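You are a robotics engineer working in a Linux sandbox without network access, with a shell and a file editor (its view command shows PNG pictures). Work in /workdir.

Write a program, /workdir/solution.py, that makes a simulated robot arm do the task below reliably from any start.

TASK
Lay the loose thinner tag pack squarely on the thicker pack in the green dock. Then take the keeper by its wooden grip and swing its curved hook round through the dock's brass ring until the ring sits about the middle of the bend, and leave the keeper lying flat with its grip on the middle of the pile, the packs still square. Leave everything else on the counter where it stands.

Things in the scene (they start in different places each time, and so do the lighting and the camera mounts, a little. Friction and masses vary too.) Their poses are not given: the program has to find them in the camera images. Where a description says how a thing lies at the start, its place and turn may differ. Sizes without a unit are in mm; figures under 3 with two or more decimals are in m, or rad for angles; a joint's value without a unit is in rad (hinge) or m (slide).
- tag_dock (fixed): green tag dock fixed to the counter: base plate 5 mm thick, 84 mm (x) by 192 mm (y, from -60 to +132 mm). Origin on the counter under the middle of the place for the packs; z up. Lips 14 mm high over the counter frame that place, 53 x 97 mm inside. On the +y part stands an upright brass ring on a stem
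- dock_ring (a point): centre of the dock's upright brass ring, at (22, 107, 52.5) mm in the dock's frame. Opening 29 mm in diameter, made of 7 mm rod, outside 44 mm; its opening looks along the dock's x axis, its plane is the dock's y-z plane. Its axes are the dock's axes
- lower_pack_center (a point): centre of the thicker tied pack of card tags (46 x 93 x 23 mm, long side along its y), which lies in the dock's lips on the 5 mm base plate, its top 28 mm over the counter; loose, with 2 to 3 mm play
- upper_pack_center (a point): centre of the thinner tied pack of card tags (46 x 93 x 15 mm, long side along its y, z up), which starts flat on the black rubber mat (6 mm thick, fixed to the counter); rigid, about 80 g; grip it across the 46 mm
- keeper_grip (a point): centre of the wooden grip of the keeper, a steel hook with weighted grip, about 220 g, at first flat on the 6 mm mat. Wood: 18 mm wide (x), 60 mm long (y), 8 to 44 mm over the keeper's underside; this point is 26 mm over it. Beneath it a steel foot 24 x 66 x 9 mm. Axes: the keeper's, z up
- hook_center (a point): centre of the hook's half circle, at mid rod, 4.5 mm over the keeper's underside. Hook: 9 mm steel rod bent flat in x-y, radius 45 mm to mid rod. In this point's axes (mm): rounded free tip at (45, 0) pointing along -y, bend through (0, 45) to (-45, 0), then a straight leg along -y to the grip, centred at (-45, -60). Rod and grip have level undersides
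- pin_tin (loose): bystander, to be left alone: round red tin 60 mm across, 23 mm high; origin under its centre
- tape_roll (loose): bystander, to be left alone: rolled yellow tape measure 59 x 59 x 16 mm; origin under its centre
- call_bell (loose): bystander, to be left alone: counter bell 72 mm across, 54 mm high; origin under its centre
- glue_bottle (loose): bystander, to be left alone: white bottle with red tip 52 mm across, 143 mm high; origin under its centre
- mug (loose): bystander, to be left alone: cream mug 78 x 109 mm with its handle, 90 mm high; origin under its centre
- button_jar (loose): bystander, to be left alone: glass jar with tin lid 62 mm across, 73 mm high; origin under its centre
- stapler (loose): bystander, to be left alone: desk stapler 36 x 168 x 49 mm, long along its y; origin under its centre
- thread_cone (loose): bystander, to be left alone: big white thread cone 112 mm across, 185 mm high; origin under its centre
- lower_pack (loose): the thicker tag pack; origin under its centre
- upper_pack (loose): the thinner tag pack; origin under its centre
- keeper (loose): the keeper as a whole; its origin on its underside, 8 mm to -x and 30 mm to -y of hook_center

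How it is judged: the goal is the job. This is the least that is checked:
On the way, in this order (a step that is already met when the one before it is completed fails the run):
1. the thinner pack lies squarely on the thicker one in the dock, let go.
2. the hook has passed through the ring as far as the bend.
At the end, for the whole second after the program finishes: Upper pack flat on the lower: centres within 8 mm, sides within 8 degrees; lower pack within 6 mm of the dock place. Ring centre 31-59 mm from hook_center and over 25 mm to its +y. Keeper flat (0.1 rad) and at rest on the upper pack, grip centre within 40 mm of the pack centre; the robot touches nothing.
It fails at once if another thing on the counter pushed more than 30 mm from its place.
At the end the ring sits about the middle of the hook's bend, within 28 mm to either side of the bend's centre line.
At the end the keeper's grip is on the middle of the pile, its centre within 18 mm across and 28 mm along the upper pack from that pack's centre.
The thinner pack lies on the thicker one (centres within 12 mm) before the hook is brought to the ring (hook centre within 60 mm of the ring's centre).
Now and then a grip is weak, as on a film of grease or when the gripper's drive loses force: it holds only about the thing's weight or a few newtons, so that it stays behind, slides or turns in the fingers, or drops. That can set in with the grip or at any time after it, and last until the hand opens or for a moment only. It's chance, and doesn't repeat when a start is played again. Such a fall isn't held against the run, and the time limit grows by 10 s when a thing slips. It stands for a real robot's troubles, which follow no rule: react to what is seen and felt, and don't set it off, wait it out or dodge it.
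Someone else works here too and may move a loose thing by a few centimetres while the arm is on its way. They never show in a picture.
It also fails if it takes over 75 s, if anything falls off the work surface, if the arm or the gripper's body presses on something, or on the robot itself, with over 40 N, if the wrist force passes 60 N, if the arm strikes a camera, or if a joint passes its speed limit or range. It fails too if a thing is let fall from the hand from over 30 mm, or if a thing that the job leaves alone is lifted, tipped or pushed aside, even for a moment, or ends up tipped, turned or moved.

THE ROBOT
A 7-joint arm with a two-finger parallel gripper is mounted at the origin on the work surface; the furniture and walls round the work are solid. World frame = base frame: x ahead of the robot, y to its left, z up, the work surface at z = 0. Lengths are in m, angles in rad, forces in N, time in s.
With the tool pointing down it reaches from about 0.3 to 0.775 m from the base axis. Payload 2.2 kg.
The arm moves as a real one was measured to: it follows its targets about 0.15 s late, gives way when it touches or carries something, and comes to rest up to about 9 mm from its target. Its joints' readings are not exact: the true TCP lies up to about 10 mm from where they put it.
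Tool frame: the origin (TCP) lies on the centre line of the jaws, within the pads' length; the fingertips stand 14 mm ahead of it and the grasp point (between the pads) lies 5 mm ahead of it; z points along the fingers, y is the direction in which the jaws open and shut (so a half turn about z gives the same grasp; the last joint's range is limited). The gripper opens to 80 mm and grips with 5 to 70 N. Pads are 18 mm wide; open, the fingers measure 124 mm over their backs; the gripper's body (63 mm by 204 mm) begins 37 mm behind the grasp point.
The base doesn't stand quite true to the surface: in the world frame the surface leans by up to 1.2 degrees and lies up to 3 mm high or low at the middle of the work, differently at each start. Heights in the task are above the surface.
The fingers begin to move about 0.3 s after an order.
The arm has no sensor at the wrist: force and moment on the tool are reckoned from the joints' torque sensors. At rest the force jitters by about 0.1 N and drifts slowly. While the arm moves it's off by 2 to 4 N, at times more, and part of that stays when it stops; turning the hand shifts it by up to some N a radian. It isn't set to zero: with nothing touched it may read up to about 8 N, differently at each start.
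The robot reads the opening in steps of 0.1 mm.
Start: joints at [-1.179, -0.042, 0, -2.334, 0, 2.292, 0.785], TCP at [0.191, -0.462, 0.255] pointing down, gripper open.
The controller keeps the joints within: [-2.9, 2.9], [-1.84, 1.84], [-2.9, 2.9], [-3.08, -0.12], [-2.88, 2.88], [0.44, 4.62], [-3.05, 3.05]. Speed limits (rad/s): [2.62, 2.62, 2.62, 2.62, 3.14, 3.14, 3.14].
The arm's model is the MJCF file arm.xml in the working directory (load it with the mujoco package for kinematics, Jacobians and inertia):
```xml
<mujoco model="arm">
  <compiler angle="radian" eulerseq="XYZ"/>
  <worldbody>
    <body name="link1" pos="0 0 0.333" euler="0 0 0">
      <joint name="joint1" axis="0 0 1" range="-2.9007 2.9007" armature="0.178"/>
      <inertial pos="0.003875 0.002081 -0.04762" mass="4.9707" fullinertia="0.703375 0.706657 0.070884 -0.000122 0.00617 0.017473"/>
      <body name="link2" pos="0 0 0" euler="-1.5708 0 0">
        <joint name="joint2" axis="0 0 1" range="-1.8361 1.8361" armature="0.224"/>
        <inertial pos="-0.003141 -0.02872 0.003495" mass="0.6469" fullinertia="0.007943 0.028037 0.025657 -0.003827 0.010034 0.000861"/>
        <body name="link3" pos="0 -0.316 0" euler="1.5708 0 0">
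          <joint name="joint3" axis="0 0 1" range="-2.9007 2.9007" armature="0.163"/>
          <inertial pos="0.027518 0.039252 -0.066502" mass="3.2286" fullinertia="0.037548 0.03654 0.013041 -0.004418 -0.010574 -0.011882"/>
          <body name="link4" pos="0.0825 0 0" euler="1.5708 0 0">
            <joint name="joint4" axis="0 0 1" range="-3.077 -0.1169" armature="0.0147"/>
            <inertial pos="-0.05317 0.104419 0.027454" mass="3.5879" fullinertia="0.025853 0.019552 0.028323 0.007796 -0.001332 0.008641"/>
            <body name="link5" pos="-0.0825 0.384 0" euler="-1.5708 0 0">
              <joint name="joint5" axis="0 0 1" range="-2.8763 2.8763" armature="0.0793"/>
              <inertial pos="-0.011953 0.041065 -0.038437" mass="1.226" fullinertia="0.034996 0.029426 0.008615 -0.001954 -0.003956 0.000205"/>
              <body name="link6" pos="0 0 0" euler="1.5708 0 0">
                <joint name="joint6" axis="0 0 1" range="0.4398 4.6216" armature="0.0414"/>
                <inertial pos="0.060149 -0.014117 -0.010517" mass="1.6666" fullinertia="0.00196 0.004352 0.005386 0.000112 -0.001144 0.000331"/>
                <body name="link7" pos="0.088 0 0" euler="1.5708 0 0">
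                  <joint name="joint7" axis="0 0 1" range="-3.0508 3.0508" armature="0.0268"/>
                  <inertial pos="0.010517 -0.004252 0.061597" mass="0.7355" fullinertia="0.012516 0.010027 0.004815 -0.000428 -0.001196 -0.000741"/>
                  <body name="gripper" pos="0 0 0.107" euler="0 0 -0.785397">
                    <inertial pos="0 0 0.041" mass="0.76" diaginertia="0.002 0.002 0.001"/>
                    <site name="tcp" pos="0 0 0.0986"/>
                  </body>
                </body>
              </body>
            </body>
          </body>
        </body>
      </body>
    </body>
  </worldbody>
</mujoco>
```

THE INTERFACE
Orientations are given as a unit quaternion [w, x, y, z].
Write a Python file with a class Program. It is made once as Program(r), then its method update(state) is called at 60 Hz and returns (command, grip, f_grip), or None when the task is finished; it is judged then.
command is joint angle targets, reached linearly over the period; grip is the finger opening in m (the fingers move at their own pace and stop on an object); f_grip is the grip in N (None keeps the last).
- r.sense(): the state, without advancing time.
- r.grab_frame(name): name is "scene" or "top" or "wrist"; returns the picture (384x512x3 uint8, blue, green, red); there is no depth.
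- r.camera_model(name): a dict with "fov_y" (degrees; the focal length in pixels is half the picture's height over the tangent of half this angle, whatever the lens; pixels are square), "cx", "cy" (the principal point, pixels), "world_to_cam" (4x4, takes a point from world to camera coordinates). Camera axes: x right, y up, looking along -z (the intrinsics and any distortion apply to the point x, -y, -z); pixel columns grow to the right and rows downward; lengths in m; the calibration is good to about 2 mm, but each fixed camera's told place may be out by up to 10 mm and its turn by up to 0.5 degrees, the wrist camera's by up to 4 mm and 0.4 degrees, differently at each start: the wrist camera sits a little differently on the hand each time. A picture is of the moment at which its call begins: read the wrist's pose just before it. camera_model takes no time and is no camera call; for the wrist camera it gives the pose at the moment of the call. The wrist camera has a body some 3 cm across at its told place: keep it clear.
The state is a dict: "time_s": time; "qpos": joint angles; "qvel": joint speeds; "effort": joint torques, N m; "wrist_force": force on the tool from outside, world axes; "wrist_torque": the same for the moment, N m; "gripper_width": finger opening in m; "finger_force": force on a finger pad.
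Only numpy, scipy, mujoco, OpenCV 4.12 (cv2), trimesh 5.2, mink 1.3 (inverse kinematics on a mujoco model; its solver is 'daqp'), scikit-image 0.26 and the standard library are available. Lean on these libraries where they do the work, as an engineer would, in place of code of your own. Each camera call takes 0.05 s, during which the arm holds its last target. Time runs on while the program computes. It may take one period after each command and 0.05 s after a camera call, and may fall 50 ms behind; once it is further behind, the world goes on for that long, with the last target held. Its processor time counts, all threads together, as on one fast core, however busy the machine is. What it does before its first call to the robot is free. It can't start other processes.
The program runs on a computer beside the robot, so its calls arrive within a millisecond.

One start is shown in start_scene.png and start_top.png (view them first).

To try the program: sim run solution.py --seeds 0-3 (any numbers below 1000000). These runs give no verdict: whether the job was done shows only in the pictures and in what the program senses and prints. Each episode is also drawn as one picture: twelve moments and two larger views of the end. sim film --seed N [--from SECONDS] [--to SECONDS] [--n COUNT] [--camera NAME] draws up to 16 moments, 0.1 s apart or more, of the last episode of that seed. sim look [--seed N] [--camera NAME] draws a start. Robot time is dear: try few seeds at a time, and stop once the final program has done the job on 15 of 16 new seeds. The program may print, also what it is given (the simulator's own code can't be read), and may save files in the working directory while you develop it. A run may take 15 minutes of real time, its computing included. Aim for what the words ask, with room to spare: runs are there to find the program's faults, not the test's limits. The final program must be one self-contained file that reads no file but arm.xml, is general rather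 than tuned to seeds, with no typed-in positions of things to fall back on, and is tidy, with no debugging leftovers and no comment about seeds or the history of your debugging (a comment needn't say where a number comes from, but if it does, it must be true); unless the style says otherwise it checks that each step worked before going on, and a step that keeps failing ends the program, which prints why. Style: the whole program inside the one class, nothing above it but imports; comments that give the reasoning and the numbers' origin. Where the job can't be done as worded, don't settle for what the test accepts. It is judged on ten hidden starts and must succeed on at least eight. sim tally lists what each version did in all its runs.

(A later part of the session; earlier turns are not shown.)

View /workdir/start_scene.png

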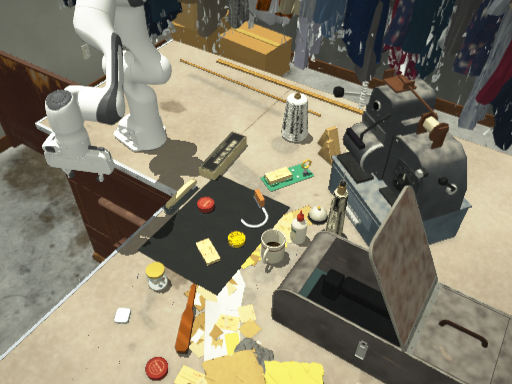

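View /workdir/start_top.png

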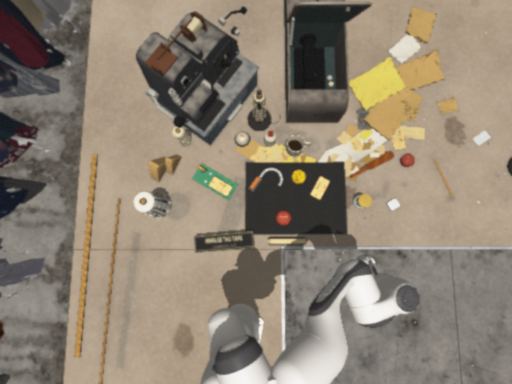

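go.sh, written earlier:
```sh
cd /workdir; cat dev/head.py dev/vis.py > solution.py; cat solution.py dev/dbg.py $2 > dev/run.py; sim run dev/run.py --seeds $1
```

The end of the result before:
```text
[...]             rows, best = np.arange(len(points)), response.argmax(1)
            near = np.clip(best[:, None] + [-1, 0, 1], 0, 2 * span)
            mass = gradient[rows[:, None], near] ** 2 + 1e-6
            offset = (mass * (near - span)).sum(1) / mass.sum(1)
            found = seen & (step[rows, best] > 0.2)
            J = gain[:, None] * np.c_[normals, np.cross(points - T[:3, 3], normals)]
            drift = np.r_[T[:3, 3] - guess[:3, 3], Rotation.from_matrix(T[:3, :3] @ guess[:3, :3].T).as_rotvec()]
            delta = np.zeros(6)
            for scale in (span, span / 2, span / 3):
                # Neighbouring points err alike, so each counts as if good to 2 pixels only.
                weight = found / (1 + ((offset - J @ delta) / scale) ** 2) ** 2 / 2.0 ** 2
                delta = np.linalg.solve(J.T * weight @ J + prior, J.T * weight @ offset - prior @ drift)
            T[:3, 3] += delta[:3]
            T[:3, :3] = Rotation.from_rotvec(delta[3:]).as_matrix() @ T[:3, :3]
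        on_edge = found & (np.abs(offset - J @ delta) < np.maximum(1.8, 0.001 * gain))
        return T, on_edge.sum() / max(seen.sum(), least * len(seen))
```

```bash
cd /workdir && cat dev/head.py
```

```bash
cd /workdir && cat dev/vis.py; cat dev/go.sh; sim tally
```

```text
from collections import deque
from itertools import product
from types import SimpleNamespace

import cv2
import mink
import mujoco
import numpy as np
from numpy.linalg import inv, norm
from scipy.ndimage import convolve1d, distance_transform_edt
from scipy.spatial.transform import Rotation


class Program:
    """Stacks the tag packs, then swings the keeper's hook through the dock's ring.

    The top camera only says roughly where things are. Every precise move rests on the wrist
    camera: it measures the thing in the hand and its goal from nearly the same hand pose, so the
    errors of the camera's mount and of the joint readings cancel.

    Poses are 4x4 matrices. A thing's frame is on its underside (the keeper's under its grip), with
    the task's axes. The "hand" frame is the TCP's turned over: z up, x towards the wrist camera.
    The steps are generators that yield once per control period.
    """

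    # Sizes from the task's description.
    PACKS = {"upper": (0.046, 0.093, 0.015), "lower": (0.046, 0.093, 0.023)}
    MAT, PILE = 0.006, 0.043   # heights of their tops
    PLATE_SIZE = np.array([0.084, 0.192, 0.005])
    PLATE_CENTRE = np.array([0.006, 0.036, 0.0025])   # x is not described; measured in wrist pictures
    RING = np.array([0.022, 0.107, 0.0525])
    GRIP = np.array([0.0, 0.0, 0.026])
    HOOK_CENTRE = np.array([0.045, 0.060, 0.0045])
    BEND = 0.045
    SPEED_LIMITS = np.array([2.62] * 4 + [3.14] * 3)
    MAT_SIZE = np.array([0.31, 0.44])   # measured in the top picture
    # Bystanders that can stand in the hand's way: the round mark they are found by (colour, radius
    # and height, judged from pictures), then their radius and height from the description.
    BYSTANDERS = {"mug": ("coffee", 0.027, 0.065, 0.039, 0.090), "glue": ("red", 0.010, 0.125, 0.026, 0.143),
                  "jar": ("brass", 0.029, 0.073, 0.031, 0.073), "tin": ("red", 0.030, 0.029, 0.030, 0.029),
                  "tape": ("brass", 0.029, 0.022, 0.030, 0.022)}

    # The swing, in m along the rod from its tip: it starts with the tip clear of the ring and ends
    # at the middle of the bend. The hand stops to look at each of these.
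    STOPS = (-0.022, 0.012, 0.042, np.pi / 2 * BEND)
    # The keeper's turn in the dock. Entering 10 degrees short of square costs under 1 mm of the
    # ring's 10 mm play and keeps the foot nearer the dock. The last turn lines up grip-to-bend
    # (45, 105) with pile-to-ring (22, 107), which leaves the grip 5 mm from the pile's centre.
    TURNS = (np.radians(80), np.arctan2(107, 22) - np.arctan2(105, 45))

    # The arm answers its targets like a delayed spring and damper, partly per joint and partly at
    # the flange, with dry friction. These are fitted to a recording of its motion.
    DELAY = 5             # control periods
    STIFFNESS = (np.array([39, 30, 50, 24, 35, 25, 10]), np.repeat([740, 15], 3))
    DAMPING = (np.array([5.6, 6.3, 6.1, 5.7, 3.4, 2.1, 1.1]), np.repeat([35, 2], 3))
    FRICTION = np.array([1.0, 1.5, 0.7, 0.7, 0.85, 0.9, 0.37])
    WEIGHTS = {"upper": 0.8, "keeper": 2.2}

    LOOK_HEIGHT = 0.175   # TCP height for looking and empty travel: the fingertips clear the bottle
    HOVER = 0.05          # the last look before a grasp is taken this far above it
    GRIP_FORCE = 60.0     # both things are rigid, and the keeper's weight hangs off centre
    # Share of the outline on edges above which no other pose is tried; the packs' ragged
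    # edges and plain shape make their share the less telling.
    GOOD_FIT = {"upper": 0.75, "keeper": 0.9}
    DT = 1 / 60
    CELL = 0.004          # grid of the coarse search, about one pixel of the top camera
    COLOURS = ("green", "card", "wood", "brass", "steel")
    TURN_OVER = np.diag([1.0, -1, -1, 1])

    class Trouble(Exception):
        """A step went wrong in a way that another try may mend."""

    class GiveUp(Exception):
        """The job cannot be done safely."""

    def __init__(self, r):
        self.r = r
        self.model = mujoco.MjModel.from_xml_path("arm.xml")
        # The last joint only turns the hand about the TCP, so it is solved freely and clipped afterwards.
        self.last_range = self.model.jnt_range[6] * 0.98
        self.model.jnt_range[6] *= 2
        self.solver, self.sensed = mink.Configuration(self.model), mink.Configuration(self.model)
        self.dynamics = mujoco.MjData(self.model)
        self.reach = mink.FrameTask("tcp", "site", position_cost=1.0, orientation_cost=1.0)
        self.elbow = mink.PostureTask(self.model, cost=np.array([0, 0, 0.05, 0, 0, 0, 0]) + 1e-4)
        self.limits = [mink.ConfigurationLimit(self.model, min_distance_from_limits=0.06)]
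        self.outlines, self.templates = self.build_outlines(), self.build_templates()

        self.pose = {}              # latest world pose of each thing
        self.lost = set()           # things that may lie anyhow, after a drop
        self.load = None            # what the hand holds: name, pose in the hand, width
        self.jaw_offset = 0.0       # where the camera sees the jaws' middle, along the hand's y
        self.stacked = False
        self.mat_height = None      # as measured under the first thing seen on it
        self.target = None          # the hand's commanded coordinates
        self.opening = 0.07
        self.trim, self.trimming = np.zeros(7), True
        self.qd, self.qdd = np.zeros(7), np.zeros(7)
        self.steps = self.job()

    def update(self, state):
        self.state = state
        try:
            next(self.steps)
        except StopIteration:
            return None
        except self.GiveUp as reason:
            self.say(f"giving up: {reason}")
            return None
        self.force += 0.3 * (state["wrist_force"] - self.force)
        return self.command(), self.opening, self.GRIP_FORCE

    def say(self, text):
        print(f"{self.state['time_s']:5.1f} s  {text}")

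    # ------------------------------------------------------------------ the job

    def job(self):
        self.q, self.target = np.array(self.state["qpos"]), self.coordinates(self.hand())
        self.recent = deque([self.q] * self.DELAY, maxlen=self.DELAY)
        self.force = np.array(self.state["wrist_force"])
        self.survey()
        for _ in range(7):
            try:
                if "lower" not in self.pose:
                    yield from self.measure_dock()
                if not self.stacked:
                    if self.keeper_on_dock():
                        yield from self.clear_keeper_away()
                    yield from self.stack()
                yield from self.hook_in()
                self.say("done")
                return
            except self.Trouble as trouble:
                self.say(f"trouble: {trouble}")
                yield from self.recover()
        raise self.GiveUp("too many steps went wrong")

    def survey(self):
        """Rough places of everything, from the top camera while the arm is still out of its view."""
        self.top = self.snap("top")
        ahead = (0.55, 0.0)   # the middle of the arm's reach; the search covers all of it in front
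        for name, template, floor in (("dock", "dock", 0.0), ("upper", "upper on mat", self.MAT),
                                      ("keeper", "keeper", self.MAT)):
            self.pose[name], match = self.search(self.top, template, ahead, 0.45, floor)
            if match < 0.3:
                raise self.GiveUp(f"the top camera does not show the {name}")
        self.among = (self.pose["upper"][:2, 3] + self.pose["keeper"][:2, 3]) / 2
        found = {name: self.search(self.top, name, self.among, 0.5, 0.0) for name in self.BYSTANDERS}
        self.bystanders = {name: T[:2, 3] for name, (T, match) in found.items() if match > 0.25}

    def measure_dock(self):
        rough = self.pose["dock"]
        yield from self.travel(self.upright(rough @ self.frame(yaw=np.pi / 2), self.LOOK_HEIGHT))
        view = yield from self.look()
        start, _ = self.search(view, "dock", rough[:3, 3], 0.06, 0.0)
        dock, quality = self.fit(view, "dock", start, (0.01, 0.01, 0.015, 0.1))
        lower, pack_quality = self.fit(view, "lower", dock @ self.frame((0, 0, self.PLATE_SIZE[2])),
                                       (0.003, 0.001, 0.003, 0.04), spans=(6, 4, 3))
        if min(quality, pack_quality) < 0.5:
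            raise self.Trouble("the wrist camera does not show the dock with its pack")
        # The dock is fixed, so the cameras' disagreement about it is the top camera's error.
        rough, _ = self.fit(self.top, "dock", rough, (0.005, 0.0005, 0.001, 0.1), spans=(2, 2))
        self.top_error = (dock - rough)[:2, 3]
        for place in [*self.bystanders.values(), self.pose["upper"][:2, 3], self.pose["keeper"][:2, 3]]:
            place += self.top_error
        self.pose.update(dock=dock, lower=lower)

    def stack(self):
        yield from self.find("upper")
        yield from self.pick("upper")
        # Of the pack's two ways round, take the one with the hand as it was when it measured the dock.
        goal = self.pose["lower"] @ self.frame((0, 0, self.PACKS["lower"][2]))
        if np.cos(self.heading(self.hand_for(goal)) - self.heading(self.pose["dock"]) - np.pi / 2) < 0:
            goal = goal @ self.frame(yaw=np.pi)
        yield from self.carry(goal)
        view = yield from self.look()
        self.check_load(view, lenient=True)
        on_lower = inv(self.pose["lower"]) @ goal
        self.refresh_dock(view)
        yield from self.put_down(self.pose["lower"] @ on_lower)
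        yield from self.inspect_pile(0.0045)

    def inspect_pile(self, tolerance):
        # With the camera over the pile, the upper pack's top hides the lower one and is the outline.
        yield from self.travel(self.upright(self.pose["dock"] @ self.frame((-0.017, -0.05, 0), np.pi / 2), 0.135))
        self.check_pile((yield from self.look()), tolerance)

    def check_pile(self, view, tolerance):
        """The task allows 8 mm and 8 degrees; `tolerance` is a tighter figure, in m, for both."""
        self.refresh_dock(view)
        upper, self.stacked = self.locate(view, "upper"), False
        if upper is None:
            self.lost.add("upper")
            raise self.Trouble("the upper pack is not on the pile")
        offset = inv(self.pose["lower"]) @ upper
        apart, turn = norm(offset[:2, 3]), abs(self.wrap(self.heading(offset), np.pi))
        report = f"packs {1000 * apart:.1f} mm and {np.degrees(turn):.1f} deg apart"
        if apart > tolerance or np.degrees(turn) > 1000 * tolerance or self.tilt(offset) > 0.1:
            raise self.Trouble(report)
        self.stacked = True
        self.say(report)

    def hook_in(self):
        yield from self.find("keeper")
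        across, endwise = (self.plan_grasp("keeper", self.pose["keeper"], way).gap for way in (False, True))
        if across < min(0.006, endwise - 0.003) and not self.keeper_on_dock():
            self.say("no room for the hand beside the keeper: moving it by the grip's ends first")
            yield from self.pick("keeper", endwise=True)
            yield from self.set_aside()
            yield from self.find("keeper")
        yield from self.pick("keeper")
        along = self.threaded()
        if along is None:
            along = self.STOPS[0]
            yield from self.carry(self.swing_pose(along))
            view = yield from self.look()
            self.check_load(view)
            self.check_pile(view, 0.0065)
            yield from self.move(self.hand_for(self.swing_pose(along)), speed=0.1, guard=10)
        yield from self.swing(along, [s for s in self.STOPS[1:-1] if s > along + 0.008] + [self.STOPS[-1]])
        yield from self.put_down(self.swing_pose(self.STOPS[-1], self.PILE))
        yield from self.inspect_result()

    def swing_pose(self, along, height=0.0495):
        """The keeper's pose with the rod's point `along` in the ring.

        The usual height puts the rod 1.5 mm over the ring's centre and the foot 6.5 mm over the pile.
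        """
        T = self.frame(yaw=np.interp(along, (0.0, self.STOPS[-1]), self.TURNS))
        T[:3, 3] = *(self.RING - self.apply(T, self.hook_point(along)))[:2], height
        return self.pose["dock"] @ T

    def swing(self, along, stops):
        """Slide the rod through the ring from stop to stop, in or out, lining it up anew at each."""
        yield from self.line_up(along, committed=along > self.STOPS[0])
        for stop in stops:
            path = [self.hand_for(self.swing_pose(a)) for a in np.linspace(along, stop, 12)[1:]]
            yield from self.move(*path, speed=0.06, spin=0.6, guard=12)
            along = stop
            yield from self.line_up(along, committed=True)

    def line_up(self, along, committed):
        """Look at keeper and dock, and centre the rod's point `along` on the ring."""
        for second_look in (False, True):
            view, held = (yield from self.look()), self.load.held
            # Once the ring and the pile can bear the keeper, going on is safer than a fresh grip.
            self.check_load(view, lenient=committed)
            self.refresh_dock(view)
            if second_look and self.stacked:
                self.check_pile(view, 0.007)
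            if along > 0.005 and self.threaded() is None:
                raise self.Trouble("the hook is not in the ring")
            foot = self.apply(inv(self.pose["dock"]) @ self.pose["keeper"], self.body_points("keeper")[:6])
            sunk = foot[:, 2].min() < self.PILE + 0.001
            if along > 0 and not sunk:
                self.load.held = held   # a hook that only droops onto the ring would droop again if lifted
            yield from self.move(self.hand_for(self.swing_pose(along)), speed=0.04, spin=0.4, guard=12)
            if not sunk:
                break
            self.say("the keeper had sunk to the pile and was lifted again")
        if not committed:
            yield from self.settle(0.0015)

    def threaded(self):
        """How far along the rod the ring sits, or None if the rod is not through it."""
        along = np.arange(-0.02, 0.16, 0.001)
        rod = self.apply(inv(self.pose["dock"]) @ self.pose["keeper"], self.hook_point(along))
        gap = norm(rod - self.RING, axis=1)
        # A rod inside the ring is at most 10 mm from its centre, one outside at least 26 mm.
        return along[gap.argmin()] if gap.min() < 0.017 and along[gap.argmin()] > -0.003 else None

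    def inspect_result(self):
        yield from self.inspect_pile(0.007)
        yield from self.travel(self.upright(self.pose["dock"] @ self.frame((0, 0.01, 0), np.pi / 2), 0.16))
        view = yield from self.look()
        self.refresh_dock(view)
        keeper = self.locate(view, "keeper")
        if keeper is None:
            self.lost.add("keeper")
            raise self.Trouble("the keeper is not to be seen on the pile")
        ring = self.apply(inv(keeper) @ self.pose["dock"], self.RING) - self.HOOK_CENTRE
< truncated lines 283-538 >
..., towards the centre of mass.
            width, height, ideal = 0.018, 0.025, 0.016
            options = product(ideal - np.arange(5) * 0.008, (quarter,), (0.0,), (0.044, 0.034))
        obstacles = self.obstacles(name, min(T[2, 3] - self.MAT, self.pose["dock"][2, 3] + 0.01))
        grasps = []
        for along, yaw, lean, opening in options:
            point = np.array([0.0, along, height - 0.008 * lean])
            hand = T @ self.frame(point, yaw, lean) @ self.frame((0, -self.jaw_offset, 0.005))
            gaps = self.clearances(self.apply(hand, self.hand_points(opening)), obstacles)
            crowding = (obstacles[:, 4] * np.maximum(0.016 - gaps, 0) / 0.005) ** 2
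            yaw = self.coordinates(hand)[3]
            turning = abs(yaw - self.target[3]) + abs(yaw - self.heading(self.pose["dock"]) - quarter)
            cost = crowding.sum() + abs(along - ideal) / 0.02 + 4 * abs(lean) - 50 * opening + 0.15 * turning
            grasps.append(SimpleNamespace(hand=hand, point=point, opening=opening, width=width, cost=cost,
                                          gap=gaps[obstacles[:, 4] == 1].min(initial=1.0)))
        return min(grasps, key=lambda grasp: grasp.cost)

    def free_place(self, name):
        """The nearest pose on the mat that is clear of everything, with room to grip the thing again."""
        mat, _ = self.search(self.top, "mat", self.among, 0.25, self.MAT)
        to_mat = inv(self.frame((*self.top_error, 0)) @ mat)
        now, body = self.pose[name], self.body_points(name)
        floor = self.mat_height - self.MAT
        obstacles = self.obstacles(name, floor)
        hand = self.apply(inv(self.load.held), self.hand_points(self.load.opening))
        steps = np.arange(-20, 21) * 0.02
        moves = sorted(product(steps, steps, np.arange(-4, 5) * 0.4), key=lambda m: np.hypot(*m[:2]) + 0.06 * abs(m[2]))
        for dx, dy, turn in moves:
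            c, s = np.cos(self.heading(now) + turn), np.sin(self.heading(now) + turn)
            T = np.array([[c, -s, 0, now[0, 3] + dx], [s, c, 0, now[1, 3] + dy], [0, 0, 1, self.mat_height], [0, 0, 0, 1]])
            footprint = self.apply(T, body)
            if (np.all(np.abs(self.apply(to_mat, footprint)[:, :2]) < self.MAT_SIZE / 2 - 0.02)
                    and self.clearances(footprint, obstacles).min() > 0.015
                    and self.clearances(self.apply(T, hand), obstacles).min() > 0.005
                    and abs(self.last_joint(self.coordinates(self.hand_for(T)))) < np.radians(165)
                    and self.plan_grasp(name, T).gap > 0.014):
                return T
        raise self.GiveUp(f"there is no free place for the {name}")

    # ------------------------------------------------------------------ motion

    def hand(self, q=None):
        self.sensed.update(np.array(self.state["qpos"] if q is None else q))
        return self.sensed.get_transform_frame_to_world("tcp", "site").as_matrix() @ self.TURN_OVER

    def upright(self, T, height):
        return self.frame((*T[:2, 3], height), self.heading(T))

    def raised(self, T, lift):
        return self.frame((0, 0, lift)) @ T

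    @staticmethod
    def last_joint(c):
        """The last joint's angle at hand coordinates c, with the elbow upright (from the arm's model)."""
        return np.pi / 4 + np.arctan2(c[1], c[0]) - c[3]

    def coordinates(self, T, near=None):
        """A hand pose as x, y, z, yaw, pitch, roll; the yaw is unwound to suit the last joint's range."""
        c = np.r_[T[:3, 3], Rotation.from_matrix(T[:3, :3]).as_euler("ZYX")]
        if near is None:
            near = self.target[3] if self.target is not None else c[3]
            c[3] = near + self.wrap(c[3] - near)
            if abs(self.last_joint(c)) > np.radians(184):
                c[3] += 2 * np.pi * np.sign(self.last_joint(c))
        else:
            c[3] = near + self.wrap(c[3] - near)
        return c

    def solve(self, c):
        # With the hand down at the counter, swinging the elbow (joint 3) turns the wrist by nearly
        # as much, which closes the gap in the last joint's range.
        last = self.last_joint(c)
        posture = self.solver.q.copy()
        posture[2] = -np.sign(last) * max(abs(last) - np.radians(150), 0.0)
        self.elbow.set_target(posture)
        self.reach.set_target(mink.SE3.from_matrix(self.frame(c[:3], *c[3:]) @ self.TURN_OVER))
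        for _ in range(2):
            step = mink.solve_ik(self.solver, [self.reach, self.elbow], 1.0, "daqp", 1e-5, limits=self.limits)
            self.solver.integrate_inplace(step, 1.0)
        return np.r_[self.solver.q[:6], np.clip(self.solver.q[6], *self.last_range)]

    def command(self):
        """The joint targets that make the arm follow self.q, only late by its delay."""
        model, data = self.model, self.dynamics
        data.qpos[:] = self.q
        mujoco.mj_forward(model, data)
        J, torque = np.zeros((6, 7)), np.zeros(7)
        mujoco.mj_jac(model, data, J[:3], J[3:], data.body("gripper").xpos, model.body("gripper").id)
        K, D = (np.diag(joints) + J.T * flange @ J for joints, flange in (self.STIFFNESS, self.DAMPING))
        mujoco.mj_mulM(model, data, torque, self.qdd)
        error = self.recent[0] - self.state["qpos"] if self.trimming else np.zeros(7)
        self.recent.append(self.q)
        # Most of the friction is pushed against, along the motion or else towards the target;
        # what the model lacks is integrated away while the arm is slow.
        torque += D @ self.qd + self.FRICTION * (0.9 * np.tanh(self.qd / 0.01)
                                                 + 0.5 * np.tanh(error / 0.003) * (np.abs(self.qd) < 0.005))
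        if self.load:
            torque += J[2] * self.WEIGHTS[self.load.name]
        if np.abs(self.qd).max() < 0.8:
            self.trim = np.clip(self.trim + 0.04 * np.clip(error, -0.01, 0.01), -0.03, 0.03)
        self.qd, self.qdd = np.zeros(7), np.zeros(7)
        return self.q + self.trim + np.linalg.solve(K, torque)

    def watch(self, calm, guard):
        """Raise on a lost load, or on a force `guard` N away from `calm`, after stopping the arm."""
        dropped = self.load and self.state["gripper_width"] < self.load.width - 0.004
        if dropped:
            name = self.load.name
            self.pose[name] = self.hand() @ self.load.held
            self.lost.add(name)
            self.opening, self.load = self.load.opening, None
            reason = f"the {name} slipped out of the fingers"
        elif norm(self.force - calm) > guard:
            reason = f"the hand met {norm(self.force - calm):.0f} N"
        else:
            return
        # Stop where the arm is, allowing it the way it makes during its delay.
        self.q = self.state["qpos"] + self.state["qvel"] * (self.DELAY * self.DT if dropped else 0.0)
        self.solver.update(self.q)
        self.target = self.coordinates(self.hand(self.q), self.target[3])
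        trimming, self.trimming = self.trimming, False
        yield from self.wait(0.3)
        self.trimming = trimming
        raise self.Trouble(reason)

    def move(self, *hands, speed=0.45, spin=2.2, guard=25, until=None):
        """Go straight through the given hand poses with one smooth start and stop, or till `until()`."""
        corners = [self.target]
        for T in hands:
            corners.append(self.coordinates(T, corners[-1][3] if len(hands) > 1 else None))
        path = [self.target]
        for a, b in zip(corners, corners[1:]):
            path += list(np.linspace(a, b, 2 + int(max(norm((b - a)[:3]) / 0.012, norm((b - a)[3:]) / 0.08)))[1:])
        path = np.array(path)
        self.solver.update(self.q)
        joints = np.array([self.q] + [self.solve(c) for c in path[1:]])
        if norm(self.hand(joints[-1])[:3, 3] - path[-1, :3]) > 0.003:
            raise self.Trouble("the place is out of reach")
        # Time the path at even speed, then smooth it with a window long enough to keep the
        # acceleration under about 1.6 m/s^2 and 8 rad/s^2.
        length, turn = (norm(np.diff(part, axis=0), axis=1) for part in (path[:, :3], path[:, 3:]))
        rates = (np.abs(np.diff(joints, axis=0)) / (0.72 * self.SPEED_LIMITS)).max(1)
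        clock = np.r_[0, np.cumsum(np.max([length / speed, turn / spin, rates], axis=0) + 1e-9)]
        push = max(length.sum() / 0.8, turn.sum() / 4)
        half = int(max(0.3, min(push / clock[-1], 1.4 * np.sqrt(push))) / self.DT / 2)
        times = np.arange(-half, clock[-1] / self.DT + half + 1) * self.DT
        window = np.hanning(2 * half + 1)
        qs, targets = (convolve1d(np.array([np.interp(times, clock, column) for column in rows.T]).T,
                                  window / window.sum(), axis=0, mode="nearest") for rows in (joints, path))
        qds = np.gradient(qs, self.DT, axis=0)
        calm = self.force.copy()
        for self.q, self.qd, self.qdd, self.target in zip(qs, qds, np.gradient(qds, self.DT, axis=0), targets):
            yield
            # Turning the hand shifts the force reading by some N a radian.
            yield from self.watch(calm, guard + min(3 * abs(self.target[3] - path[0, 3]), 10))
            if until and until():
                return

    def rise(self, height, speed=0.25, guard=20):
        if height > self.target[2] + 0.001:
            yield from self.move(self.frame((*self.target[:2], height), *self.target[3:]), speed=speed, guard=guard)

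    def travel(self, hand):
        yield from self.rise(min(hand[2, 3], self.LOOK_HEIGHT))
        yield from self.move(hand)

    def wait(self, seconds):
        for _ in range(int(seconds / self.DT)):
            yield

    def settle(self, tolerance, guard=20):
        """Wait, a second at most, until the hand is still and within `tolerance` of its target."""
        calm = self.force.copy()
        for _ in range(60):
            error = norm(self.hand()[:3, 3] - self.target[:3])
            if error < tolerance and np.abs(self.state["qvel"]).max() < 0.06:
                return
            yield
            yield from self.watch(calm, guard)

    # ------------------------------------------------------------------ looking

    def look(self):
        """A wrist picture from rest, with the hand's own parts marked as hidden."""
        yield from self.settle(0.02)
        self.state = self.r.sense()
        view, hand = self.snap("wrist"), self.hand()
        # The boxes are 4 mm oversize, the most that the camera's place may be out by.
        for side in (-1, 1):
            finger = self.frame((0, side * (self.state["gripper_width"] / 2 + 0.012), -0.018))
            view.hidden += self.box_mask(view, hand @ finger, (0.028, 0.032, 0.05))
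        view.hidden += self.box_mask(view, hand @ self.frame((0, 0, 0.032)), (0.071, 0.2, 0.01))
        view.hidden = np.minimum(view.hidden, 1)
        return view

    def snap(self, name):
        camera = self.r.camera_model(name)
        return self.make_view(self.r.grab_frame(name), camera)

    def clutter(self, view, name):
        """Pixels that say nothing about the upper pack: the lower pack, which looks the same, and the keeper."""
        if name != "upper":
            return 0.0
        mask = self.box_mask(view, self.pose["lower"], self.PACKS["lower"])
        if self.stacked and self.keeper_on_dock():
            keeper = self.pose["keeper"]
            for size in (0.026, 0.068, 0.01), (0.02, 0.062, 0.045):
                mask = np.maximum(mask, self.box_mask(view, keeper, size))
            for point in self.hook_point(np.arange(0.08, 0.17, 0.008)):
                mask = np.maximum(mask, self.box_mask(view, keeper @ self.frame((*point[:2], 0)), (0.01, 0.01, 0.009)))
        return cv2.dilate(mask, np.ones((5, 5)))

    def refresh_dock(self, view):
        """Measure the dock anew, since the camera's error turns with the hand; what is on it goes along."""
        old = self.pose["dock"]
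        new, quality = self.fit(view, "dock", old, (0.005, 0.002, 0.006, 0.01), spans=(16, 12, 8, 5, 3))
        if quality < 0.35:
            raise self.Trouble("the dock is not seen where it was")
        self.pose["dock"] = new
        for name in ("lower", "upper") if self.stacked else ("lower",):
            self.pose[name] = new @ inv(old) @ self.pose[name]

    def fit_at_rest(self, view, name, guess, ignore):
        """Fit a thing whose tilt is known well. A pack with its centre over the lower one lies flat on it."""
        lower, size = self.pose["lower"], np.array(self.PACKS["lower"])
        on_lower = inv(lower) @ guess
        if name == "upper" and np.all(np.abs(on_lower[:2, 3]) < size[:2] / 2 - 0.003):
            flat = lower @ self.frame((*on_lower[:2, 3], size[2]), self.heading(on_lower))
            return self.fit(view, name, flat, (0.008, 0.001, 0.003, 0.1), ignore, least=0.15)
        return self.fit(view, name, guess, (0.01, 0.006, 0.015, 0.1), ignore)

    def locate(self, view, name, radius=0.07):
        """Measure a loose thing within `radius` of where it was last; None if it is not seen there."""
        last, counter = self.pose[name], self.pose["dock"][2, 3]
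        ignore = self.clutter(view, name)
        fits = []
        if name not in self.lost or radius == 0:
            fits.append(self.fit_at_rest(view, name, last, ignore))
        if radius > 0 and not (fits and fits[0][1] > max(self.GOOD_FIT[name], 0.8)):
            # It may lie on the mat, on the counter or on the pile, or lean between them.
            places = [(name, counter + height) for height in (0.003, 0.028, 0.043)]
            if name == "upper":
                places.insert(0, ("upper on mat", counter + self.MAT))
            starts = []
            for template, floor in places:
                starts.append(self.search(view, template, last[:3, 3], radius, floor, ignore)[0])
                fits.append(self.fit_at_rest(view, name, starts[-1], ignore))
                if fits[-1][1] > 0.9:
                    break
            if max(quality for _, quality in fits) < (0.6 if name == "upper" and self.stacked else 0.9):
                for start, (pitch, roll) in product(starts, ((0, 0), (0.35, 0), (-0.35, 0), (0, 0.3), (0, -0.3))):
                    T, quality = self.fit(view, name, start @ self.frame(pitch=pitch, roll=roll),
                                          (0.02, 0.02, 0.25, 0.2), ignore, (24, 20, 16, 12, 8, 5, 3, 3))
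                    if self.tilt(T) < 0.8 and -0.012 < T[2, 3] - counter < 0.07:
                        # More freedom always fits a little better.
                        fits.append((T, quality - (0.12 if name == "upper" else 0.05)))
        T, quality = max(fits, key=lambda fit: fit[1])
        if quality < 0.55:
            return None
        if name == "upper" and T[:2, 0] @ last[:2, 0] < 0:
            T = T @ self.frame(yaw=np.pi)
        if self.mat_height is None:
            self.mat_height = T[2, 3]
        self.pose[name] = T
        return T
```

```text
    # ------------------------------------------------------------------ geometry

    @staticmethod
    def frame(xyz=(0, 0, 0), yaw=0.0, pitch=0.0, roll=0.0):
        T = np.eye(4)
        T[:3, :3] = Rotation.from_euler("ZYX", [yaw, pitch, roll]).as_matrix()
        T[:3, 3] = xyz
        return T

    @staticmethod
    def apply(T, points):
        return np.asarray(points) @ T[:3, :3].T + T[:3, 3]

    @staticmethod
    def heading(T):
        return np.arctan2(T[1, 0], T[0, 0])

    @staticmethod
    def tilt(T):
        return np.arccos(np.clip(T[2, 2], -1, 1))

    @staticmethod
    def wrap(angle, period=2 * np.pi):
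        return (angle + period / 2) % period - period / 2

    def hook_point(self, along):
        """Mid-rod points in the keeper's frame, `along` m from the tip (negative: ahead of it)."""
        along = np.asarray(along, float)
        angle = np.clip(along / self.BEND, 0, np.pi)
        straight = np.abs(along - angle * self.BEND)
        return self.HOOK_CENTRE + np.stack(
            [self.BEND * np.cos(angle), self.BEND * np.sin(angle) - straight, 0 * angle], -1)

    # ------------------------------------------------------------------ models of the things
    # An outline model is a table with one row per edge point: position, tangent, radius of the
    # edge's rounding, the normals of the two faces that meet there (zero on a rod), and colour.

    def box_edges(self, colour, centre, size, rounding=0.0):
        half, rows = np.array(size) / 2 - rounding, []
        for t, a, b in np.eye(3)[[[0, 1, 2], [1, 2, 0], [2, 0, 1]]]:
            reach = half @ t - 0.002
            for s in np.linspace(-reach, reach, max(int(reach / 0.0015), 0)):
                for n1, n2 in product((a, -a), (b, -b)):
                    rows.append(np.r_[centre + s * t + half * (n1 + n2), t, rounding, n1, n2,
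                                      self.COLOURS.index(colour)])
        return np.array(rows)

    def rod_edges(self, colour, points, radius, outward):
        tangent = np.gradient(points, axis=0)
        tangent /= norm(tangent, axis=1, keepdims=True)
        ones = np.ones(len(points))
        return np.c_[points, tangent, radius * ones, outward, outward, self.COLOURS.index(colour) * ones]

    def build_outlines(self):
        turn = np.linspace(0, 2 * np.pi, 48)
        ring = self.RING + 0.018 * np.c_[0 * turn, np.cos(turn), np.sin(turn)]
        hook = self.hook_point(np.arange(0.004, np.pi * self.BEND + 0.022, 0.003))
        fan = np.array([(np.sin(a), -np.cos(a), 0) for a in np.linspace(-0.8, 0.8, 7)])   # round the tip
        outlines = {name: self.box_edges("card", (0, 0, size[2] / 2), size)
                    for name, size in self.PACKS.items()}
        outlines["dock"] = np.r_[self.box_edges("green", self.PLATE_CENTRE, self.PLATE_SIZE),
                                 self.rod_edges("brass", ring, 0.0035, ring - self.RING)]
        outlines["keeper"] = np.r_[self.box_edges("wood", self.GRIP, (0.018, 0.060, 0.036), 0.003),
                                   self.rod_edges("steel", hook, 0.0045, 0 * hook),
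                                   self.rod_edges("steel", self.hook_point(0.0) + 0.001 * fan, 0.0035, fan)]
        return outlines

    def build_templates(self):
        """Plan views for the coarse search: per thing, its turns and layers (colour, height, kernels)."""
        y, x = np.mgrid[-80:81, -80:81] * self.CELL

        def rect(w, h, cx=0.0, cy=0.0):
            return (np.abs(x - cx) < w / 2) & (np.abs(y - cy) < h / 2)

        def disc(radius):
            return np.hypot(x, y) < radius

        def layer(colour, height, shape, turns, inner=1.0, outer=-1.0):
            # Mean of the colour within the shape less its mean in a band round it: 1 is a perfect match.
            gap = distance_transform_edt(~shape) * self.CELL
            band = (gap > 0.005) & (gap < 0.015)
            kernel = np.float32(inner * shape / shape.sum() + outer * band / band.sum())
            n = int(np.hypot(x, y)[gap < 0.015].max() / self.CELL) + 1
            kernel = kernel[80 - n:81 + n, 80 - n:81 + n]
            return colour, height, [cv2.warpAffine(kernel, cv2.getRotationMatrix2D((n, n), -np.degrees(t), 1),
                                                   kernel.shape) for t in turns]

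        full, half, none = np.radians(np.arange(0, 360, 8)), np.radians(np.arange(0, 180, 7.5)), [0.0]
        line = self.hook_point(np.arange(0, np.pi * self.BEND + 0.025, 0.002))
        hook = np.hypot(x[..., None] - line[:, 0], y[..., None] - line[:, 1]).min(-1) < 0.0045
        pack = rect(0.046, 0.093)
        card = layer("card", 0.015, pack, half)
        plate = rect(*self.PLATE_SIZE[:2], *self.PLATE_CENTRE[:2])
        templates = {
            "dock": (full, [layer("green", 0.005, plate & ~pack, full), layer("card", 0.028, pack, full)]),
            "mat": (half, [layer("dark", 0.0, rect(*self.MAT_SIZE), half, 1.0, -0.3)]),
            "upper": (half, [card]),
            "upper on mat": (half, [card, layer("dark", 0.0, pack, half, -1.0, 1.0)]),
            "keeper": (full, [layer("wood", 0.040, rect(0.020, 0.060), full), layer("steel", 0.005, hook, full)])}
        for name, (colour, mark_radius, mark_height, _, _) in self.BYSTANDERS.items():
            templates[name] = (none, [layer(colour, mark_height, disc(mark_radius), none)])
        # Marks of like colour are told apart by what surrounds them.
        for name, colour, radius in (("tape", "dark", 0.03), ("tin", "dark", 0.03),
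                                     ("jar", "pale", 0.045), ("glue", "pale", 0.011)):
            height = self.BYSTANDERS[name][2]
            templates[name][1].append(layer(colour, height, disc(radius), none, 0.0, 1.0))
        return templates

    # ------------------------------------------------------------------ vision

    def classify(self, image):
        """Soft colour classes from log ratios of the channels, which shadows hardly change."""
        def ramp(value, zero, one):
            return np.clip((value - zero) / np.float32(one - zero), 0, 1)

        b, g, r = cv2.split(np.log(image + 5))
        rg, gb, light = r - g, g - b, np.maximum(image[..., 1], image[..., 2])
        green, lit = ramp(rg, -0.1, -0.3), ramp(light, 35, 65)
        solid = lit * (1 - green)
        # Over the black mat the exposure rises until lit card burns to white and lit wood to yellow.
        burnt_red, burnt_green = ramp(image[..., 2], 244, 252), ramp(image[..., 1], 244, 252)
        # Glare tints the mat round a bright pack, so card is also weighted by its brightness.
        card = solid * ramp(gb - rg, 0.04, 0.13) * ramp(gb, 0.54, 0.42) * ramp(g, np.log(40), np.log(220))
        wood = solid * ramp(rg + gb / 2, 0.27, 0.47) * ramp(gb, 0.18, 0.3)
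        return {"green": green,
                "card": np.maximum(card, burnt_red * burnt_green * ramp(gb, 0.4, 0.3)),
                "wood": np.maximum(wood, burnt_red * ramp(gb, 0.25, 0.33)) * ramp(gb, 0.72, 0.56),
                "brass": solid * ramp(gb, 0.33, 0.48),
                "steel": ramp(rg + gb, 0.14, 0.01) * ramp(rg, -0.14, -0.07) * ramp(g, np.log(42), np.log(180)),
                "red": lit * ramp(rg - gb, 0.12, 0.4),
                "dark": ramp(light, 120, 75),
                "pale": ramp(light, 75, 120) * ramp(rg + gb, 0.5, 0.3),
                "coffee": ramp(light, 120, 75) * ramp(rg, 0.06, 0.18)}

    def make_view(self, picture, camera):
        image = cv2.GaussianBlur(np.float32(picture), (3, 3), 0.6)
        focal = image.shape[0] / 2 / np.tan(np.radians(camera["fov_y"]) / 2)
        K = np.array([[focal, 0, camera["cx"]], [0, focal, camera["cy"]], [0, 0, 1]])
        to_camera = self.TURN_OVER @ np.array(camera["world_to_cam"])
        return SimpleNamespace(image=image, colours=self.classify(image), P=K @ to_camera[:3],
                               eye=inv(to_camera)[:3, 3], hidden=np.zeros(image.shape[:2], np.float32))

    @staticmethod
    def project(view, points):
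        h = points @ view.P[:, :3].T + view.P[:, 3]
        return h[:, :2] / h[:, 2:]

    def box_mask(self, view, T, size):
        """Pixels covered by a box that stands on the origin of T."""
        corners = self.apply(T, np.array(list(product((-0.5, 0.5), (-0.5, 0.5), (0, 1)))) * size)
        mask = np.zeros_like(view.hidden)
        if np.all(corners @ view.P[2, :3] + view.P[2, 3] > 0.02):   # else it is beside or behind the camera
            cv2.fillConvexPoly(mask, cv2.convexHull(np.int32(np.round(self.project(view, corners)))), 1.0)
        return mask

    def search(self, view, name, centre, radius, floor, ignore=0.0):
        """Best flat pose of a thing within `radius` of `centre`, and its match (0 to 1)."""
        turns, layers = self.templates[name]
        n = int(radius / self.CELL) + max(len(kernels[0]) for _, _, kernels in layers) // 2
        corner = np.asarray(centre[:2]) - n * self.CELL
        y, x = np.mgrid[:2 * n + 1, :2 * n + 1] * self.CELL + corner[::-1, None, None]
        match = np.zeros((len(turns),) + x.shape, np.float32)
        for colour, height, kernels in layers:
            to_world = [[self.CELL, 0, corner[0]], [0, self.CELL, corner[1]], [0, 0, floor + height], [0, 0, 1]]
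            plan = cv2.warpPerspective(view.colours[colour] * (1 - 0.6 * ignore), view.P @ to_world, x.shape,
                                       flags=cv2.INTER_LINEAR | cv2.WARP_INVERSE_MAP)
            match += [cv2.filter2D(plan, -1, k, borderType=cv2.BORDER_CONSTANT) for k in kernels]
        match *= np.hypot(x - centre[0], y - centre[1]) < radius
        turn, i, j = np.unravel_index(match.argmax(), match.shape)
        return self.frame((x[i, j], y[i, j], floor), turns[turn]), match.max() / len(layers)

    def outline(self, view, name, T):
        """The thing's silhouette at pose T: world points, outward normals, colours."""
        table = self.outlines[name]
        normal = np.cross(table[:, 3:6], table[:, :3] - self.apply(inv(T), view.eye))
        normal /= norm(normal, axis=1, keepdims=True)
        table, normal = np.r_[table, table], np.r_[normal, -normal]
        keep = ((normal * table[:, 7:10]).sum(1) >= 0) & ((normal * table[:, 10:13]).sum(1) >= 0)
        table, normal = table[keep], normal[keep]
        return self.apply(T, table[:, :3] + table[:, 6:7] * normal), normal @ T[:3, :3].T, table[:, 13]

    def fit(self, view, name, guess, slack, ignore=0.0, spans=(16, 12, 8, 5, 3, 3), least=0.3):
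        """Pull a thing's outline onto the picture's edges (robust Gauss-Newton, all six freedoms).

        slack = (m in plan, m in height, rad of tilt, rad of turn) says how far the guess is trusted.
        Returns the pose and the share of the visible outline that lies on an edge; at least the
        share `least` of the whole outline counts as visible.
        """
        prior = np.diag(1.0 / np.array(slack)[[0, 0, 1, 2, 2, 3]] ** 2)
        hidden = np.maximum(view.hidden, np.float32(ignore))
        T = guess.copy()
        for span in spans:
            points, normals, colours = self.outline(view, name, T)
            pixels = self.project(view, points)
            across = (self.project(view, points + 1e-4 * normals) - pixels) / 1e-4
            depth = points @ view.P[2, :3] + view.P[2, 3]
            # A silhouette's normal is square to the line of sight, so only motion along it counts.
            gain = norm(across, axis=1)
            steps = np.arange(-span - 3, span + 4)
            ruler = np.float32(pixels[:, None] + steps[:, None] * (across / gain[:, None])[:, None])
            colour = cv2.remap(view.image, ruler, None, cv2.INTER_LINEAR)
            member = np.zeros(ruler.shape[:2], np.float32)
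            for c in np.unique(colours):
                member[colours == c] = cv2.remap(view.colours[self.COLOURS[int(c)]], ruler[colours == c], None,
                                                 cv2.INTER_LINEAR)
            blind = cv2.remap(hidden, ruler, None, cv2.INTER_NEAREST, borderValue=1.0)
            seen = (blind[:, span + 3] == 0) & (depth > 0)
            # The class says which edge is the thing's; colour and class gradients say exactly where it is.
            step = (member[:, :-6] + member[:, 1:-5] - member[:, 5:-1] - member[:, 6:]) / 2
            gradient = (norm(colour[:, 4:-2] - colour[:, 2:-4], axis=2)
                        + 80 * np.maximum(member[:, 2:-4] - member[:, 4:-2], 0))
            response = (np.maximum(step, 0) * np.sqrt(gradient) * (1 - blind[:, 3:-3])
                        * np.exp(-0.5 * (steps[3:-3] / span) ** 2))
            rows, best = np.arange(len(points)), response.argmax(1)
            near = np.clip(best[:, None] + [-1, 0, 1], 0, 2 * span)
            mass = gradient[rows[:, None], near] ** 2 + 1e-6
            offset = (mass * (near - span)).sum(1) / mass.sum(1)
            found = seen & (step[rows, best] > 0.2)
            J = gain[:, None] * np.c_[normals, np.cross(points - T[:3, 3], normals)]
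            drift = np.r_[T[:3, 3] - guess[:3, 3], Rotation.from_matrix(T[:3, :3] @ guess[:3, :3].T).as_rotvec()]
            delta = np.zeros(6)
            for scale in (span, span / 2, span / 3):
                # Neighbouring points err alike, so each counts as if good to 2 pixels only.
                weight = found / (1 + ((offset - J @ delta) / scale) ** 2) ** 2 / 2.0 ** 2
                delta = np.linalg.solve(J.T * weight @ J + prior, J.T * weight @ offset - prior @ drift)
            T[:3, 3] += delta[:3]
            T[:3, :3] = Rotation.from_rotvec(delta[3:]).as_matrix() @ T[:3, :3]
        on_edge = found & (np.abs(offset - J @ delta) < np.maximum(1.8, 0.001 * gain))
        return T, on_edge.sum() / max(seen.sum(), least * len(seen))
cd /workdir; cat dev/head.py dev/vis.py > solution.py; cat solution.py dev/dbg.py $2 > dev/run.py; sim run dev/run.py --seeds $1
version 1, dev/p0.py: 1 runs, on seeds 1; peak wrist force 0 N, highest fall 0 mm, largest shift of a thing to be left alone 0 mm
version 2, dev/p1.py: 2 runs, on seeds 1-2; peak wrist force 4 N, highest fall 0 mm, largest shift of a thing to be left alone 0 mm
version 3, dev/run.py: 1 runs, on seeds 1; peak wrist force 27 N, highest fall 3 mm, largest shift of a thing to be left alone 0 mm
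version 4, dev/run.py: 2 runs, on seeds 1-2; peak wrist force 5 N, highest fall 0 mm, largest shift of a thing to be left alone 0 mm
version 5, dev/run.py: 4 runs, on seeds 2-3,11,15; peak wrist force 24 N, highest fall 1 mm, largest shift of a thing to be left alone 0 mm
version 6, dev/run.py: 8 runs, on seeds 15,101,103,198,200-203; peak wrist force 8 N, highest fall 2 mm, largest shift of a thing to be left alone 0 mm
version 7, dev/run.py: 1 runs, on seeds 202; peak wrist force 60 N, highest fall 19 mm, largest shift of a thing to be left alone 0 mm
version 8, dev/run.py: 1 runs, on seeds 200; peak wrist force 16 N, highest fall 45 mm, largest shift of a thing to be left alone 0 mm
version 9, dev/run.py: 1 runs, on seeds 202; peak wrist force 16 N, highest fall 2 mm, largest shift of a thing to be left alone 0 mm
version 10, dev/run.py: 1 runs, on seeds 203; peak wrist force 5 N, highest fall 0 mm, largest shift of a thing to be left alone 0 mm
version 11, dev/run.py: 1 runs, on seeds 201; peak wrist force 5 N, highest fall 84 mm, largest shift of a thing to be left alone 0 mm
The program as it stands hasn't run.
```

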